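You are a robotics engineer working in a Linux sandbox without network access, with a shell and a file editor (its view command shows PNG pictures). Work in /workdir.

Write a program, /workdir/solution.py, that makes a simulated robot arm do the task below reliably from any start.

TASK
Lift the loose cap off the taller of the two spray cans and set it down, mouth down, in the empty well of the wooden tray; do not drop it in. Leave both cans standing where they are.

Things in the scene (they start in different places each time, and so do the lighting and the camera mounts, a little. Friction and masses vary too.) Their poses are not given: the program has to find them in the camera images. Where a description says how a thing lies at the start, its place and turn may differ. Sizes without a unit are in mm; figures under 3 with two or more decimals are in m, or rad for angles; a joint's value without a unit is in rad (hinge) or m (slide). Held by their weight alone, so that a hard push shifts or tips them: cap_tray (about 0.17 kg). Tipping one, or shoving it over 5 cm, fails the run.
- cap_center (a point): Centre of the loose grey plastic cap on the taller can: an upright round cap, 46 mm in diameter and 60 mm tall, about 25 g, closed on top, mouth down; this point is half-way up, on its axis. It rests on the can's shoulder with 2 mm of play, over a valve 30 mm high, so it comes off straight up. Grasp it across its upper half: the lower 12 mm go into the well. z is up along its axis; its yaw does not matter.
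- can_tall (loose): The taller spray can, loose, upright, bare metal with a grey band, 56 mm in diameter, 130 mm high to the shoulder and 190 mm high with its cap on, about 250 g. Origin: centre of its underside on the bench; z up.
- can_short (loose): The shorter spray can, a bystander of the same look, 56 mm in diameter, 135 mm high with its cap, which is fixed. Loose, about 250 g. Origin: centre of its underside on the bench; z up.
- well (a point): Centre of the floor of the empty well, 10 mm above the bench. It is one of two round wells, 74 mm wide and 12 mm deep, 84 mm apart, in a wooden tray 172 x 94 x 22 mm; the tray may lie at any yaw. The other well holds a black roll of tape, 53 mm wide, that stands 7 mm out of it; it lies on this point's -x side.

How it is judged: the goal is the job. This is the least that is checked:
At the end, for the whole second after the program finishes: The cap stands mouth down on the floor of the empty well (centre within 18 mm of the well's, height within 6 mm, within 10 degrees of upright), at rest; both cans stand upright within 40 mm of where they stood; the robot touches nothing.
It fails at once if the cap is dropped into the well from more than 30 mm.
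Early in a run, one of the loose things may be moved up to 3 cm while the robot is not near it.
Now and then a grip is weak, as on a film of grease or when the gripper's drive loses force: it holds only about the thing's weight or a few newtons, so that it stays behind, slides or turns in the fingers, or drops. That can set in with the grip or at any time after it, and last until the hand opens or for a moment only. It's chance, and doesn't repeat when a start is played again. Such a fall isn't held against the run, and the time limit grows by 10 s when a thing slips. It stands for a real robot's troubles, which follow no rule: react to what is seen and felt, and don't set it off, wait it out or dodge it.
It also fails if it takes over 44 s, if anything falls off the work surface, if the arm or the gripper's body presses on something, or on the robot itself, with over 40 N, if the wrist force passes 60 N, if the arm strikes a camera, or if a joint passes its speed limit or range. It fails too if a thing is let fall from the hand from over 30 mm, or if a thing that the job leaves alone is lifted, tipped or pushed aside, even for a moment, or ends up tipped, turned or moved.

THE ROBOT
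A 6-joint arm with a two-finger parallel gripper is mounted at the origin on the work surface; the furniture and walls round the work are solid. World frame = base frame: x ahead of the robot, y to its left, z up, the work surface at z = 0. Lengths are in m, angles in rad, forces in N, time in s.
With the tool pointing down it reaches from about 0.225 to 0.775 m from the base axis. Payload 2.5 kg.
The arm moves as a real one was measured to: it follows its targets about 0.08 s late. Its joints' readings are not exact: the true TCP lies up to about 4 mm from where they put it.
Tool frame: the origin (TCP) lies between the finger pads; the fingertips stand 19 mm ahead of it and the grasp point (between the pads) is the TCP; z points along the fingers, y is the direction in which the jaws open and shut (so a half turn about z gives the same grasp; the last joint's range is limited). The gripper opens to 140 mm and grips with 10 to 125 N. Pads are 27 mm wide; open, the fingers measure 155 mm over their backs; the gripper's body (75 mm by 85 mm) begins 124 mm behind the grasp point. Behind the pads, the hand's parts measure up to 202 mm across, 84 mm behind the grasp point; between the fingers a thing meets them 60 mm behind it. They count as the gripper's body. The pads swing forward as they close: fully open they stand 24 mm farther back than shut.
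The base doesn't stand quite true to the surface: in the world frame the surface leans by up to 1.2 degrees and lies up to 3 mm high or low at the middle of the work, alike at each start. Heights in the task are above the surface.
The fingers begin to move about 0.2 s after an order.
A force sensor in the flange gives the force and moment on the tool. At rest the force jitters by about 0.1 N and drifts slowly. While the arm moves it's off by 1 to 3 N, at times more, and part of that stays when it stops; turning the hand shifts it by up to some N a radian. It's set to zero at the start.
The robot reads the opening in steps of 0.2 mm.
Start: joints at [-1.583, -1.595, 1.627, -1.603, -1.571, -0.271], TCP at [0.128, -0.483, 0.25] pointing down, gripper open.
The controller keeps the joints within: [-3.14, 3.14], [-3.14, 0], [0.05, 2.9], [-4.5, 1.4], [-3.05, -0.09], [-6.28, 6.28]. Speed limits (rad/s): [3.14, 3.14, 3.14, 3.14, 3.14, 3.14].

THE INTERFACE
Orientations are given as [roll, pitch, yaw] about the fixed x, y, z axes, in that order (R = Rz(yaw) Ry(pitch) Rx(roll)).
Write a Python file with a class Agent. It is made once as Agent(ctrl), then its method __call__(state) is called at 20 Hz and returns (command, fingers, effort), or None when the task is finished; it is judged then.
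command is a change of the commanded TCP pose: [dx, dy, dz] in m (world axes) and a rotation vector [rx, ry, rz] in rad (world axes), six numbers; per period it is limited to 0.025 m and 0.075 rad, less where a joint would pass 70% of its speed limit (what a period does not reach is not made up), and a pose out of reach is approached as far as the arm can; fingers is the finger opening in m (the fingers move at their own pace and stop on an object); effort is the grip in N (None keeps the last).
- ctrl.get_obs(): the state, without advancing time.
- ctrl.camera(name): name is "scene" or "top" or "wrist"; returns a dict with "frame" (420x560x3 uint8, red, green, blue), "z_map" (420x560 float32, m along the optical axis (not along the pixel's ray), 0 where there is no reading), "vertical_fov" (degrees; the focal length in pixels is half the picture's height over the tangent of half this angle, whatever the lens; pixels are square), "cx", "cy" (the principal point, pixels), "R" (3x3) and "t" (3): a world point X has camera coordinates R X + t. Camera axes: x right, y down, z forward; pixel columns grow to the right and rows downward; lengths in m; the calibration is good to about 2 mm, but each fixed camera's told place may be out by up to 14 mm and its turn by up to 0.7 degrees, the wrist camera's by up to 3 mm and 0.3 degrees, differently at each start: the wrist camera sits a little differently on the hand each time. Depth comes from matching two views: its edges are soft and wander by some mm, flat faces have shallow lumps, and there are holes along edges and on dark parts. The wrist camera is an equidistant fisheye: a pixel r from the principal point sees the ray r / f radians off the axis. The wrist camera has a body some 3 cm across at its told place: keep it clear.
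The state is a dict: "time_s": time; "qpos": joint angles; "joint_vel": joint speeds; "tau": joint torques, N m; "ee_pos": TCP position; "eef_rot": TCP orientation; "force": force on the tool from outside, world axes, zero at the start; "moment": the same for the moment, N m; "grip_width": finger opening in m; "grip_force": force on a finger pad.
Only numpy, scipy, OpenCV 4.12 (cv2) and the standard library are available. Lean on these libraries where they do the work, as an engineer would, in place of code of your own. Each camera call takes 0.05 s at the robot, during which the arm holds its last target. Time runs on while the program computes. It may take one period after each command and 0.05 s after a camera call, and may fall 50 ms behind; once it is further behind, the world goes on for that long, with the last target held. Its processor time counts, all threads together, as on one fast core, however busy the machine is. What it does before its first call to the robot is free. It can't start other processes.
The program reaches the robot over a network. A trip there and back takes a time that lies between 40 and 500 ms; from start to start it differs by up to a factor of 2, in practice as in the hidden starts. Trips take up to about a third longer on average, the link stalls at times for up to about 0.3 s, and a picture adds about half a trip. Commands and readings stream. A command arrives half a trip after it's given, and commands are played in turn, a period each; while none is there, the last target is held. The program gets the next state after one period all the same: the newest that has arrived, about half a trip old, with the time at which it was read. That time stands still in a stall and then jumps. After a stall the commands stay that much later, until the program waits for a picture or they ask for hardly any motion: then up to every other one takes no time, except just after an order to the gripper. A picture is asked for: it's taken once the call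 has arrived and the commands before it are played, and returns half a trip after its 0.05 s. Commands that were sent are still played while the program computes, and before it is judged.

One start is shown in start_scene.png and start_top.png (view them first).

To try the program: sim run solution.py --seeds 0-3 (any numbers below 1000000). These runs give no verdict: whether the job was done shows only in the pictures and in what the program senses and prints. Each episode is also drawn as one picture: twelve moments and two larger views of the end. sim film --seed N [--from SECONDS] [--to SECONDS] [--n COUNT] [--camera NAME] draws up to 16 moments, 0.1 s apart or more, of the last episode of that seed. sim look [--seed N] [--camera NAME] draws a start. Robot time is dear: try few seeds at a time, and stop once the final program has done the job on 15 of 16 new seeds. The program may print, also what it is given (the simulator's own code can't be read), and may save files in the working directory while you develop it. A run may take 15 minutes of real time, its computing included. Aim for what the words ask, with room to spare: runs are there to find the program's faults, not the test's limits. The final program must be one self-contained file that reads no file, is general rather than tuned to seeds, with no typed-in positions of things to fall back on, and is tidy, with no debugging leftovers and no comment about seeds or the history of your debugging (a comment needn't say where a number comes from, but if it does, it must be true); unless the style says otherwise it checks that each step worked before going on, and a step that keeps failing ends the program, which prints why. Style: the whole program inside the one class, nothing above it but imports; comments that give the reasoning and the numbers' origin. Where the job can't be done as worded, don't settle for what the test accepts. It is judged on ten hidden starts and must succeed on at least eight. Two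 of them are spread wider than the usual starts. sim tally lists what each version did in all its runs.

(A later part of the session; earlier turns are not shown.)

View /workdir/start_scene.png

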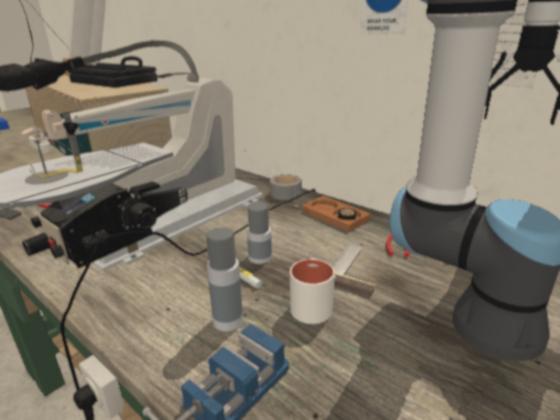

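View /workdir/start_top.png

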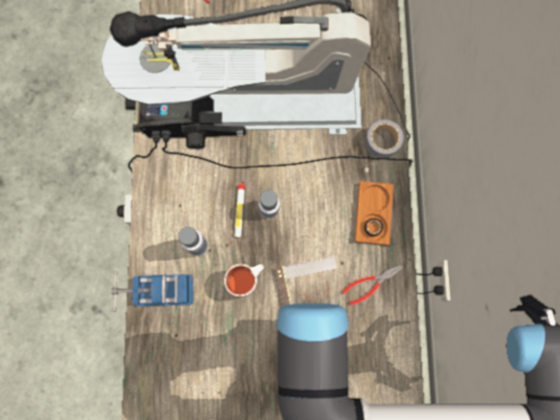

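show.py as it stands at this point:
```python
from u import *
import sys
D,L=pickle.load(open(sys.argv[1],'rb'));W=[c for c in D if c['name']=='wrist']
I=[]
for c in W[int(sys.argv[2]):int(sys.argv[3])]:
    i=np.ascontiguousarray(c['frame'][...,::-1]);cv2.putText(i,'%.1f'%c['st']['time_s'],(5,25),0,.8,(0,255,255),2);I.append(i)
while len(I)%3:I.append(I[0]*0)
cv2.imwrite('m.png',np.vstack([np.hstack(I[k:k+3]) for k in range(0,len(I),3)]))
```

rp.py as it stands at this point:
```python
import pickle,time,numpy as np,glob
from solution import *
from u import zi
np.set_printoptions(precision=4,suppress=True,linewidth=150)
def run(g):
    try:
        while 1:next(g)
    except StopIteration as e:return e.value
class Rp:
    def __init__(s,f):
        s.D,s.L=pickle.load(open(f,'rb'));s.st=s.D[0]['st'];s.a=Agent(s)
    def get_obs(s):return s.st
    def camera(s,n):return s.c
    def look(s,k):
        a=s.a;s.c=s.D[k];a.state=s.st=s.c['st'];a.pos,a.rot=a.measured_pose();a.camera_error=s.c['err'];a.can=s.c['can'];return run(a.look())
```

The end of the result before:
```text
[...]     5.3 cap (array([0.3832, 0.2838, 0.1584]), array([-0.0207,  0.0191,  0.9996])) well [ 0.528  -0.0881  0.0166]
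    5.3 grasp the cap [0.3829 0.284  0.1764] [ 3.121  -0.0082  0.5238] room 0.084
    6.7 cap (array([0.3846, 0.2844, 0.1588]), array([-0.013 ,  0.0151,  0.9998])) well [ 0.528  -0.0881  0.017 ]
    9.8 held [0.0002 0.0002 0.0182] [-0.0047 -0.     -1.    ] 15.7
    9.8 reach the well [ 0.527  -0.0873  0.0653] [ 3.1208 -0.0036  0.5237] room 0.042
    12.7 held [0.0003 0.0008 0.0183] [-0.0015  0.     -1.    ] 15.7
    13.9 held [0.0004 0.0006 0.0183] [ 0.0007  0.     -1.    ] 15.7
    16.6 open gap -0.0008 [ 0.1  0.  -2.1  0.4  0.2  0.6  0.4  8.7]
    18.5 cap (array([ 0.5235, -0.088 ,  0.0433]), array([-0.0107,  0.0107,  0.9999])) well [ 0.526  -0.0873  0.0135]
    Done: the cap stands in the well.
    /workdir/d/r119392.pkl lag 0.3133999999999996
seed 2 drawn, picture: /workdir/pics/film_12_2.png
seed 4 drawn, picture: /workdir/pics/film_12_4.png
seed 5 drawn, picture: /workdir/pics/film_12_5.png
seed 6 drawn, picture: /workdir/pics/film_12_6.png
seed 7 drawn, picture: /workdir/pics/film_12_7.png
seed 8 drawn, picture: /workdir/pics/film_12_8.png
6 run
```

```bash
cd /workdir; cat > drop.py <<'E'

Base2=Agent
class Agent(Base2):
    k=None
    def __call__(s,st):
        r=Base2.__call__(s,st)
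        if r is None: return r
        if s.k is None and s.held is not None and (COND): s.k=0;s.p('TEST DROP',s.pos)
        if s.k is not None and s.k<7:
            s.k+=1;return r[0],.05,r[2]
        return r
E
mk(){ (cat solution.py wrap.py; sed "s/COND/$1/" drop.py) > devd.py; }
mk "np.linalg.norm(s.pos[:2]-s.can)>0.07"; sim run devd.py --seeds 10-12
mk "s.pos[2]>0.2"; sim run devd.py --seeds 13
```

```text
seed 10: stopped at 44.00 s: out of time (44.0 s, 0.39 s of it while the program computed)
  peaks (forces smoothed over 0.04 s; joint_speed as a share of its limit): {'wrist_N': 5.15, 'joint_speed': 0.41}
  printed:
    2.6 cal [ 0.     -0.0034  0.    ] can [0.5331 0.2931]
    5.4 cap (array([0.5391, 0.2899, 0.1582]), array([-0.0231,  0.0063,  0.9997])) well [ 0.4795 -0.1831  0.0109]
    5.4 grasp the cap [0.5388 0.29   0.1762] [ 3.1265 -0.0092  0.5237] room 0.092
    6.7 cap (array([0.5405, 0.2895, 0.1585]), array([-0.0113,  0.0044,  0.9999])) well [ 0.4795 -0.1831  0.0112]
    9.9 held [ 0.0002 -0.0004  0.0181] [ 0.0023  0.     -1.    ] 14.9
    9.9 reach the well [ 0.4788 -0.1831  0.0593] [ 3.1262 -0.0116  0.5238] room 0.042
    10.5 TEST DROP [0.5576 0.2197 0.245 ]
    At 11.4 s: the cap slipped out of the fingers.
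    11.4 open gap 0.1857 [-0.3 -0.7 -1.5 -1.1 -0.1 -0.7 -2.3 -0.4]
    13.6 cap (array([ 0.6149, -0.0778,  0.0292]), array([0.9558, 0.046 , 0.2904])) well [ 0.4798 -0.1794  0.0093]
    13.6 look into the cap [ 0.5228 -0.0822  0.1292] [ 3.1416  0.     -3.0935] room 0.147
    19.1 cap (array([ 0.6197, -0.0782,  0.03  ]), array([0.9567, 0.0568, 0.2853])) well [ 0.4798 -0.1794  0.0098]
    At 19.1 s: the cap's mouth cannot be told from its top.
    19.1 open gap 0.1871 [ 0.3  0.7 -0.1  0.   2.4 -2.7 -0.3  0.7]
    23.3 cap (array([ 0.6141, -0.0766,  0.0287]), array([0.9554, 0.0429, 0.292 ])) well [ 0.4795 -0.1784  0.0087]
    23.3 look into the cap [ 0.522  -0.0808  0.1287] [ 3.1416  0.     -3.0967] room 0.145
    28.9 cap (array([ 0.6196, -0.078 ,  0.03  ]), array([0.9566, 0.0483, 0.2873])) well [ 0.4795 -0.1784  0.0098]
    At 28.9 s: the cap's mouth cannot be told from its top.
    28.9 open gap 0.1871 [ 0.3 -0.1 -0.  -0.1  1.2 -1.2 -1.9  2.1]
    33.3 cap (array([ 0.6181, -0.0765,  0.0299]), array([0.9558, 0.0622, 0.2873])) well [ 0.4795 -0.1781  0.0087]
    33.3 look into the cap [ 0.5261 -0.0825  0.1299] [ 3.1416  0.     -3.0767] room 0.145
    38.7 cap (array([ 0.6189, -0.0781,  0.0298]), array([0.9583, 0.0322, 0.2838])) well [ 0.4795 -0.1781  0.0098]
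    At 38.7 s: the cap's mouth cannot be told from its top.
    38.7 open gap 0.1871 [ 0.1  0.6  0.2  0.3  2.3 -1.6 -0.5 -0. ]
    42.9 cap (array([ 0.6169, -0.0768,  0.0297]), array([0.9603, 0.042 , 0.2759])) well [ 0.4796 -0.1786  0.0088]
    42.9 look into the cap [ 0.5248 -0.0808  0.1297] [ 3.1416  0.     -3.0979] room 0.145
seed 11: ran (30.16 s, 0.5 s of it while the program computed)
  peaks (forces smoothed over 0.04 s; joint_speed as a share of its limit): {'wrist_N': 4.77, 'joint_speed': 0.37}
  printed:
    2.5 cal [ 0.     -0.0003  0.    ] can [0.3452 0.2666]
    5.2 cap (array([0.3632, 0.2679, 0.1544]), array([-0.0208,  0.0152,  0.9997])) well [ 0.4911 -0.0883  0.011 ]
    5.2 grasp the cap [0.3628 0.2681 0.1723] [ 3.1178 -0.0023  0.7855] room 0.092
    6.7 cap (array([0.3636, 0.2678, 0.1548]), array([-0.0158,  0.0131,  0.9998])) well [ 0.4911 -0.0883  0.0115]
    10.1 held [-0.0001 -0.0007  0.0177] [ 0.0012 -0.     -1.    ] 4.7
    10.1 reach the well [ 0.4907 -0.088   0.059 ] [ 3.1173 -0.0044  0.7855] room 0.042
    10.7 TEST DROP [0.4122 0.2071 0.245 ]
    At 11.5 s: the cap slipped out of the fingers.
    11.5 open gap 0.1860 [-0.6 -0.5  0.   0.  -0.2 -0.  -0.6 -0.5]
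    13.7 cap (array([0.5788, 0.0098, 0.0211]), array([0.7992, 0.6008, 0.0187])) well [ 0.4866 -0.0855  0.008 ]
    13.7 look into the cap [0.6525 0.0652 0.1211] [3.1416 0.     0.6446] room 0.052
    16.6 cap (array([0.5806, 0.0132, 0.0231]), array([0.8036, 0.5951, 0.0107])) well [ 0.4866 -0.0855  0.0102]
    At 16.6 s: there is no room to grasp the cap.
    16.6 open gap 0.1872 [-0.2  0.2  0.6  1.6 -4.2 -1.  -0.7  0.7]
    18.0 cap (array([0.5804, 0.0137, 0.0223]), array([0.7967, 0.6042, 0.0146])) well [ 0.4866 -0.0855  0.0096]
    18.0 look into the cap [0.6539 0.0695 0.1223] [3.1416 0.     0.6489] room 0.050
    20.7 cap (array([0.58  , 0.0129, 0.0231]), array([0.8109, 0.5852, 0.0062])) well [ 0.4866 -0.0855  0.0102]
    At 20.7 s: there is no room to grasp the cap.
    20.7 open gap 0.1871 [-0.1 -0.   1.1  0.3  1.2 -1.6 -2.1  2. ]
    22.1 cap (array([0.5798, 0.013 , 0.0225]), array([0.792 , 0.6101, 0.0232])) well [ 0.4866 -0.0855  0.0097]
    22.1 look into the cap [0.6528 0.0692 0.1225] [3.1416 0.     0.6564] room 0.051
    24.6 cap (array([0.5807, 0.0132, 0.023 ]), array([0.7996, 0.6004, 0.0124])) well [ 0.4866 -0.0855  0.0102]
    At 24.6 s: there is no room to grasp the cap.
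    24.6 open gap 0.1871 [ 0.4  0.3  0.3  0.9  2.5 -1.8 -1.   1.3]
    26.0 cap (array([0.5798, 0.0136, 0.0223]), array([0.8059, 0.5915, 0.0236])) well [ 0.4866 -0.0855  0.0097]
    26.0 look into the cap [0.6541 0.0682 0.1223] [3.1416 0.     0.6332] room 0.049
    28.6 cap (array([0.5802, 0.0129, 0.0231]), array([0.8073, 0.5901, 0.0066])) well [ 0.4866 -0.0855  0.0102]
    At 28.6 s: there is no room to grasp the cap.
    28.6 open gap 0.1871 [ 0.7  1.   1.4  0.   0.5  0.2  0.8 -0.6]
    Giving up after 5 attempts: there is no room to grasp the cap.
    /workdir/d/r85832.pkl lag 0.3217000000000016
seed 12: ran (32.68 s, 0.41 s of it while the program computed)
  peaks (forces smoothed over 0.04 s; joint_speed as a share of its limit): {'wrist_N': 6.5, 'joint_speed': 0.56}
  printed:
    2.3 cal [ 0.     -0.0017  0.    ] can [0.546  0.0115]
    4.5 cap (array([0.5506, 0.0017, 0.1632]), array([-0.0251,  0.0038,  0.9997])) well [ 0.5033 -0.2099  0.0142]
    4.5 grasp the cap [0.5504 0.0019 0.1812] [ 3.1342 -0.0121  0.0001] room 0.095
    5.7 cap (array([0.5519, 0.0012, 0.1635]), array([-0.0159,  0.0074,  0.9998])) well [ 0.5033 -0.2099  0.0144]
    8.7 held [ 0.0001 -0.0003  0.0182] [-0.0038 -0.     -1.    ] 14.9
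    8.7 reach the well [ 0.5027 -0.2099  0.0626] [ 3.1342 -0.0085  0.0001] room 0.045
    9.2 TEST DROP [ 0.5443 -0.074   0.245 ]
    At 10.0 s: the cap slipped out of the fingers.
    10.0 open gap 0.1824 [ 0.9  0.4 -0.2 -0.  -0.9 -0.1  1.2  0. ]
    11.7 cap None well [ 0.5038 -0.209   0.0131]
    13.2 cap (array([0.3825, 0.0219, 0.0236]), array([0.7161, 0.698 , 0.0016])) well [ 0.5035 -0.2094  0.0142]
    13.2 look into the cap [0.4485 0.0863 0.1236] [3.1416 0.     0.7726] room 0.057
    15.9 cap (array([0.3832, 0.023 , 0.0233]), array([0.7022, 0.7119, 0.0059])) well [ 0.5035 -0.2094  0.0143]
    15.9 grasp the cap [0.3959 0.0358 0.0291] [3.1416 0.5177 0.7923] room 0.036
    18.1 cap (array([0.3844, 0.0234, 0.0232]), array([-0.7044, -0.7098, -0.0021])) well [ 0.5035 -0.2094  0.0148]
    21.2 held [-0.0128 -0.0005  0.0137] [ 0.8702  0.     -0.4927] 15.4
    21.2 reach the well [ 0.4993 -0.2133  0.0626] [ 3.1074 -1.0564  0.8388] room 0.036
    23.6 held [-0.0129 -0.0004  0.0136] [ 0.8698  0.     -0.4935] 15.4
    24.9 held [-0.013  -0.0005  0.0137] [ 0.8719  0.     -0.4897] 15.4
    27.4 open gap -0.0001 [0.9 0.3 1.3 0.  0.4 0.5 0.5 7. ]
    31.3 cap (array([ 0.5026, -0.2142,  0.0434]), array([-0.0221,  0.0241,  0.9995])) well [ 0.5035 -0.209   0.0133]
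    Done: the cap stands in the well.
    /workdir/d/r86765.pkl lag 0.31329999999999986
seed 10 drawn, picture: /workdir/pics/film_15_10.png
seed 11 drawn, picture: /workdir/pics/film_15_11.png
seed 12 drawn, picture: /workdir/pics/film_15_12.png
3 run
seed 13: ran (22.58 s, 0.29 s of it while the program computed)
  peaks (forces smoothed over 0.04 s; joint_speed as a share of its limit): {'wrist_N': 3.14, 'joint_speed': 0.31}
  printed:
    2.1 cal [ 0.     -0.0003  0.    ] can [0.4647 0.0181]
    4.0 cap (array([0.4566, 0.0075, 0.1611]), array([-0.0201,  0.0132,  0.9997])) well [ 0.4915 -0.2312  0.0146]
    4.0 grasp the cap [0.4564 0.0078 0.1791] [ 3.1297 -0.0155  0.0002] room 0.086
    5.1 cap (array([0.4574, 0.0082, 0.1612]), array([-0.0187,  0.0097,  0.9998])) well [ 0.4915 -0.2312  0.0147]
    7.0 TEST DROP [0.4571 0.0084 0.2009]
    At 8.2 s: the cap is not in the fingers.
    8.2 open gap 0.1823 [ 0.9  0.3  0.5  0.8  2.2 -0.9  0.4 -0. ]
    9.7 cap (array([0.4572, 0.0092, 0.1611]), array([-0.018 ,  0.0112,  0.9998])) well [ 0.4912 -0.2308  0.0143]
    9.7 grasp the cap [0.457  0.0094 0.1791] [ 3.1299 -0.0152  0.0002] room 0.085
    10.9 cap (array([0.4584, 0.0073, 0.1613]), array([-0.0121,  0.0127,  0.9998])) well [ 0.4912 -0.2308  0.0147]
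    14.0 held [0.0001 0.0003 0.0181] [-0.0039 -0.     -1.    ] 15.4
    14.0 reach the well [ 0.4905 -0.2298  0.0627] [ 3.1296 -0.0115  0.0001] room 0.044
    15.9 held [0.     0.0002 0.0181] [ 0.0048 -0.     -1.    ] 15.4
    17.1 held [0.0001 0.0002 0.0182] [-0.0028  0.     -1.    ] 15.4
    19.4 open gap -0.0001 [-0.7  0.3  0.5  0.3 -0.3 -0.2 -0.4  3. ]
    21.2 cap (array([ 0.4883, -0.2289,  0.0431]), array([-0.0159,  0.0154,  0.9998])) well [ 0.4906 -0.229   0.0131]
    Done: the cap stands in the well.
    /workdir/d/r116768.pkl lag 0.2717000000000009
seed 13 drawn, picture: /workdir/pics/film_16_13.png
1 run
```

```bash
cd /workdir; python3 show.py d/r85832.pkl 4 7; sim film --seed 10 --from 10.6 --to 13.6 --n 16 --camera scene; python3 -c "
from rp import *
r=Rp('d/r85832.pkl')
for s,p in r.L[::2]:
  if 7.5<s['time_s']<11.5: print(round(s['time_s'],2),s['ee_pos'][2].round(4),round(s['grip_width'],4),round(s['grip_force'],1))
r=Rp('d/r106680.pkl')
print([(round(s['time_s'],1),round(s['grip_force'],1)) for s,p in r.L if 9<s['time_s']<12])
"
```

View /workdir/m.png

View /workdir/pics/film_15_10.png

```text
picture: /workdir/pics/part_0_10.png
7.52 0.1824 0.08 0.0
7.62 0.1752 0.08 0.0
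7.72 0.1728 0.08 0.0
7.82 0.1727 0.08 0.0
7.92 0.1728 0.08 0.0
8.02 0.1728 0.08 0.0
8.12 0.1728 0.08 0.0
8.22 0.1728 0.08 0.0
8.31 0.1728 0.0639 0.0
8.43 0.1729 0.0446 15.5
8.52 0.1729 0.0446 15.5
8.62 0.1729 0.0439 19.8
8.7 0.1734 0.0446 5.4
8.82 0.1786 0.0446 4.7
8.91 0.185 0.0446 4.7
9.02 0.1959 0.0446 4.7
9.12 0.2085 0.0446 4.7
9.21 0.2182 0.0446 4.7
9.29 0.2273 0.0446 4.7
9.43 0.2387 0.0446 4.7
9.53 0.2435 0.0446 4.7
9.62 0.2449 0.0446 4.7
9.72 0.245 0.0446 4.7
10.15 0.245 0.0446 4.7
10.27 0.245 0.0446 4.7
10.37 0.245 0.0446 4.7
10.47 0.245 0.0446 4.7
10.57 0.245 0.0446 4.7
10.65 0.245 0.0446 4.7
10.76 0.245 0.0446 4.7
10.85 0.245 0.0446 4.7
10.96 0.245 0.0446 4.7
11.07 0.245 0.0469 0.0
11.17 0.245 0.0499 0.0
11.27 0.245 0.0499 0.0
11.35 0.245 0.0499 0.0
11.47 0.2449 0.038 0.0
[(9.0, 14.9), (9.1, 14.9), (9.1, 14.9), (9.2, 14.9), (9.2, 14.9), (9.3, 14.9), (9.3, 14.9), (9.4, 14.9), (9.4, 14.9), (9.5, 14.9), (9.5, 14.9), (9.6, 14.9), (9.6, 14.9), (9.7, 14.9), (9.9, 14.9), (10.0, 14.9), (10.0, 14.9), (10.1, 14.9), (10.1, 14.9), (10.2, 14.9), (10.2, 14.9), (10.3, 14.9), (10.3, 14.9), (10.4, 14.9), (10.4, 14.9), (10.5, 14.9), (10.5, 14.9), (10.6, 14.9), (10.6, 14.9), (10.7, 14.9), (10.7, 14.9), (10.8, 17.9), (10.8, 15.4), (11.1, 22.0), (11.1, 22.0), (11.2, 22.0), (11.2, 22.0), (11.3, 22.0), (11.3, 22.0), (11.4, 22.0), (11.4, 22.0), (11.5, 22.0), (11.5, 22.0), (11.6, 22.0), (11.6, 22.0), (11.7, 22.0), (11.7, 22.0), (11.8, 22.0), (11.8, 22.0), (11.9, 22.0), (11.9, 22.0), (12.0, 22.0)]
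```

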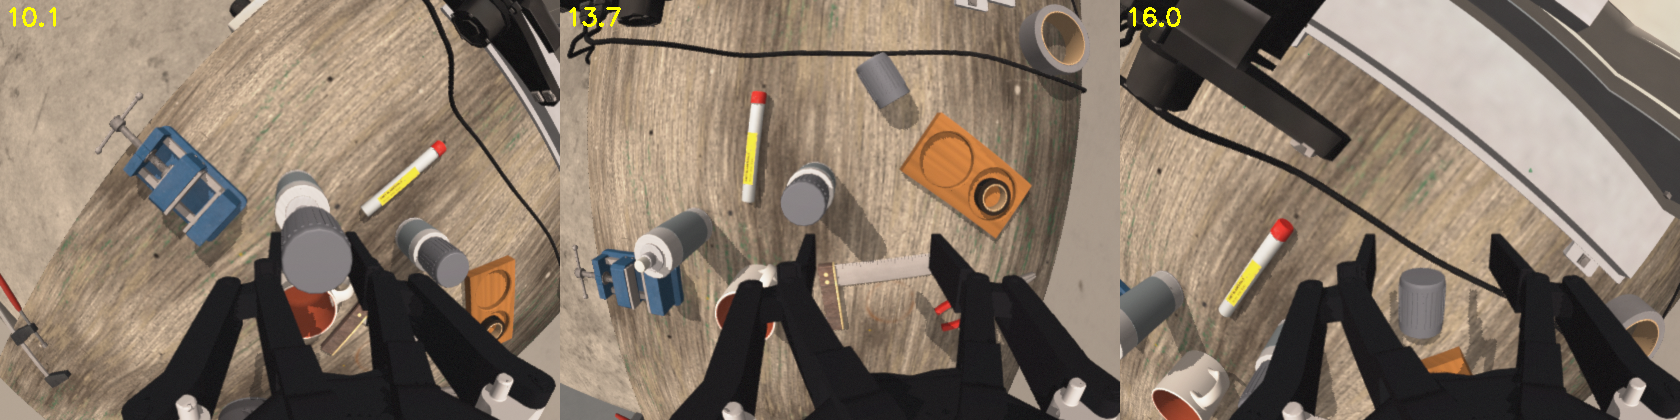

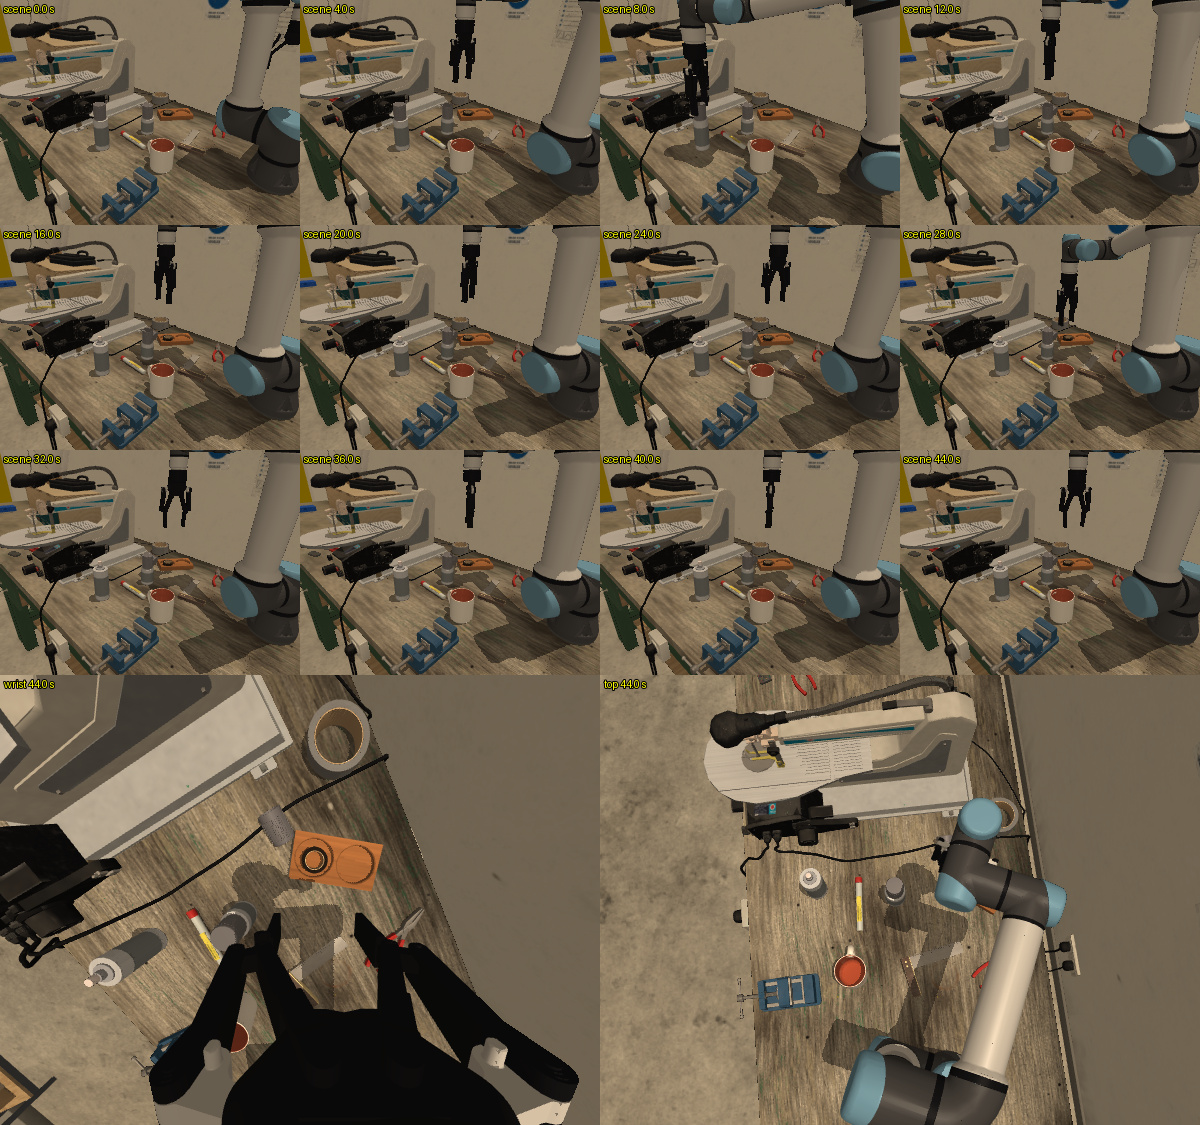

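```bash
cd /workdir; cat > a.py <<'E'
from rp import *
r=Rp('d/r85832.pkl');a=r.a
r.c=r.D[0];v=a.capture('top');a.note_furniture(v,a.find_cans(v))
v=r.look(2);a.note_obstacles(v);a.tray=a.find_tray(v)
for k in(3,6):v=r.look(k);a.note_obstacles(v)
cap=a.find_cap(v,a.pos,.6);print(cap)
v=r.look(7);cap=a.find_cap(v,cap.centre,.08);print(a.orient_cap(v,cap),cap);a.pos[2]=.245
a.forget(cap)
for jaw in map(a.unit,[np.cross(cap.axis,a.UP),np.cross(a.UP,cap.axis)]):
  ax=Rotation.from_matrix(np.c_[np.cross(cap.axis,jaw),jaw,-cap.axis])
  for s in range(-75,76,15):
    rot=ax*Rotation.from_rotvec([0,np.radians(s),0]);pos=a.grasp_point(cap,rot)
    if rot.apply(a.UP)[2]>-.2:continue
    p=(a.obstacles-pos)@rot.as_matrix();p[:,1]=abs(p[:,1]);d=a.box_distance(abs(p[:,None]-a.HAND[:,0])-a.HAND[:,1])
    print(s,a.cost(pos,rot),d.min(0),a.obstacles[d.min(1).argmin()])
    P=a.placements(a.in_tool(cap,pos,rot));print('    ',np.array([a.room(*q) for q in P]).round(3),'\n    ',np.array([a.cost(*q,start=(pos,rot)) for q in P]).round(1))
E
python3 a.py
```

```text
namespace(centre=array([0.5788, 0.0098, 0.0211]), axis=array([0.7992, 0.6008, 0.0187]))
True namespace(centre=array([0.5806, 0.0132, 0.0231]), axis=array([0.8036, 0.5951, 0.0107]))
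15 inf [ 0.0023  0.     -0.0143 -0.009  -0.0157] [0.777  0.2368 0.0341]
     [0.037 0.036 0.036 0.034 0.034 0.035 0.034 0.034 0.035 0.036 0.036 0.033 0.036 0.034 0.034 0.034 0.034 0.034] 
     [inf inf inf inf inf inf inf inf inf inf inf inf inf inf inf inf inf inf]
30 inf [ 0.0039  0.0199 -0.0059  0.0019 -0.0712] [0.8278 0.1874 0.2052]
     [0.032 0.031 0.033 0.03  0.03  0.031 0.03  0.03  0.031 0.032 0.032 0.03  0.031 0.031 0.03  0.031 0.03  0.03 ] 
     [inf inf inf inf inf inf inf inf inf inf inf inf inf inf inf inf inf inf]
45 inf [ 0.0023  0.0189  0.0004 -0.0032 -0.0416] [0.8195 0.1436 0.2976]
     [ 0.03   0.031  0.032  0.029  0.029  0.029 -0.015 -0.022 -0.019  0.01   0.032  0.021  0.015  0.013  0.023  0.     0.     0.031] 
     [2.8 2.8 2.9 3.1 3.3 3.5 inf inf inf inf inf 5.3 5.9 6.  4.4 inf inf 2.9]
60 inf [ 0.0027  0.041   0.027  -0.0015 -0.0225] [0.8197 0.1214 0.3351]
     [ 0.032  0.033  0.033  0.032  0.031  0.03   0.     0.     0.    -0.029 -0.014  0.001 -0.027 -0.025  0.006  0.     0.     0.   ] 
     [3.8 3.8 3.8 3.9 4.1 4.4 inf inf inf inf inf inf inf inf inf inf inf inf]
75 inf [0.0039 0.0692 0.0645 0.034  0.0443] [ 0.6257 -0.0142  0.0071]
     [ 0.024  0.025  0.024  0.024  0.002  0.     0.     0.     0.    -0.046 -0.075 -0.028 -0.037 -0.048  0.     0.     0.     0.   ] 
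     [5.9 5.8 5.9 6.  inf inf inf inf inf inf inf inf inf inf inf inf inf inf]
-75 inf [0.0039 0.0692 0.0645 0.1295 0.0443] [ 0.6257 -0.0142  0.0071]
     [ 0.    -0.078 -0.027 -0.036 -0.053 -0.034  0.     0.     0.     0.002  0.011  0.024  0.024  0.002  0.     0.     0.     0.   ] 
     [inf inf inf inf inf inf inf inf inf inf 7.9 5.9 6.  inf inf inf inf inf]
-60 inf [ 0.0027  0.041   0.027   0.0857 -0.0225] [0.8197 0.1214 0.3351]
     [-0.029 -0.014  0.002 -0.027 -0.025  0.002  0.     0.     0.     0.032  0.033  0.033  0.032  0.031  0.019  0.     0.     0.   ] 
     [inf inf inf inf inf inf inf inf inf 3.8 3.8 3.8 3.9 4.1 6.  inf inf inf]
-45 inf [ 0.0023  0.0189  0.0004  0.0398 -0.0416] [0.8195 0.1436 0.2976]
     [ 0.007  0.032  0.023 -0.009 -0.005  0.023  0.     0.     0.031  0.03   0.031  0.032  0.029  0.03   0.029 -0.013 -0.023 -0.023] 
     [inf inf 5.1 inf inf 4.3 inf inf 2.9 2.8 2.8 2.9 3.1 3.2 3.5 inf inf inf]
-30 inf [ 0.0039  0.0199 -0.0059  0.013  -0.0712] [0.8278 0.1874 0.2052]
     [0.032 0.032 0.03  0.031 0.031 0.03  0.031 0.03  0.03  0.032 0.031 0.033 0.03  0.03  0.031 0.03  0.03  0.032] 
     [inf inf inf inf inf inf inf inf inf inf inf inf inf inf inf inf inf inf]
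-15 inf [ 0.0023  0.     -0.0143 -0.0005 -0.0157] [0.777  0.2368 0.0341]
     [0.036 0.036 0.033 0.036 0.034 0.034 0.034 0.034 0.034 0.037 0.035 0.036 0.034 0.034 0.035 0.034 0.034 0.035] 
     [inf inf inf inf inf inf inf inf inf inf inf inf inf inf inf inf inf inf]
```

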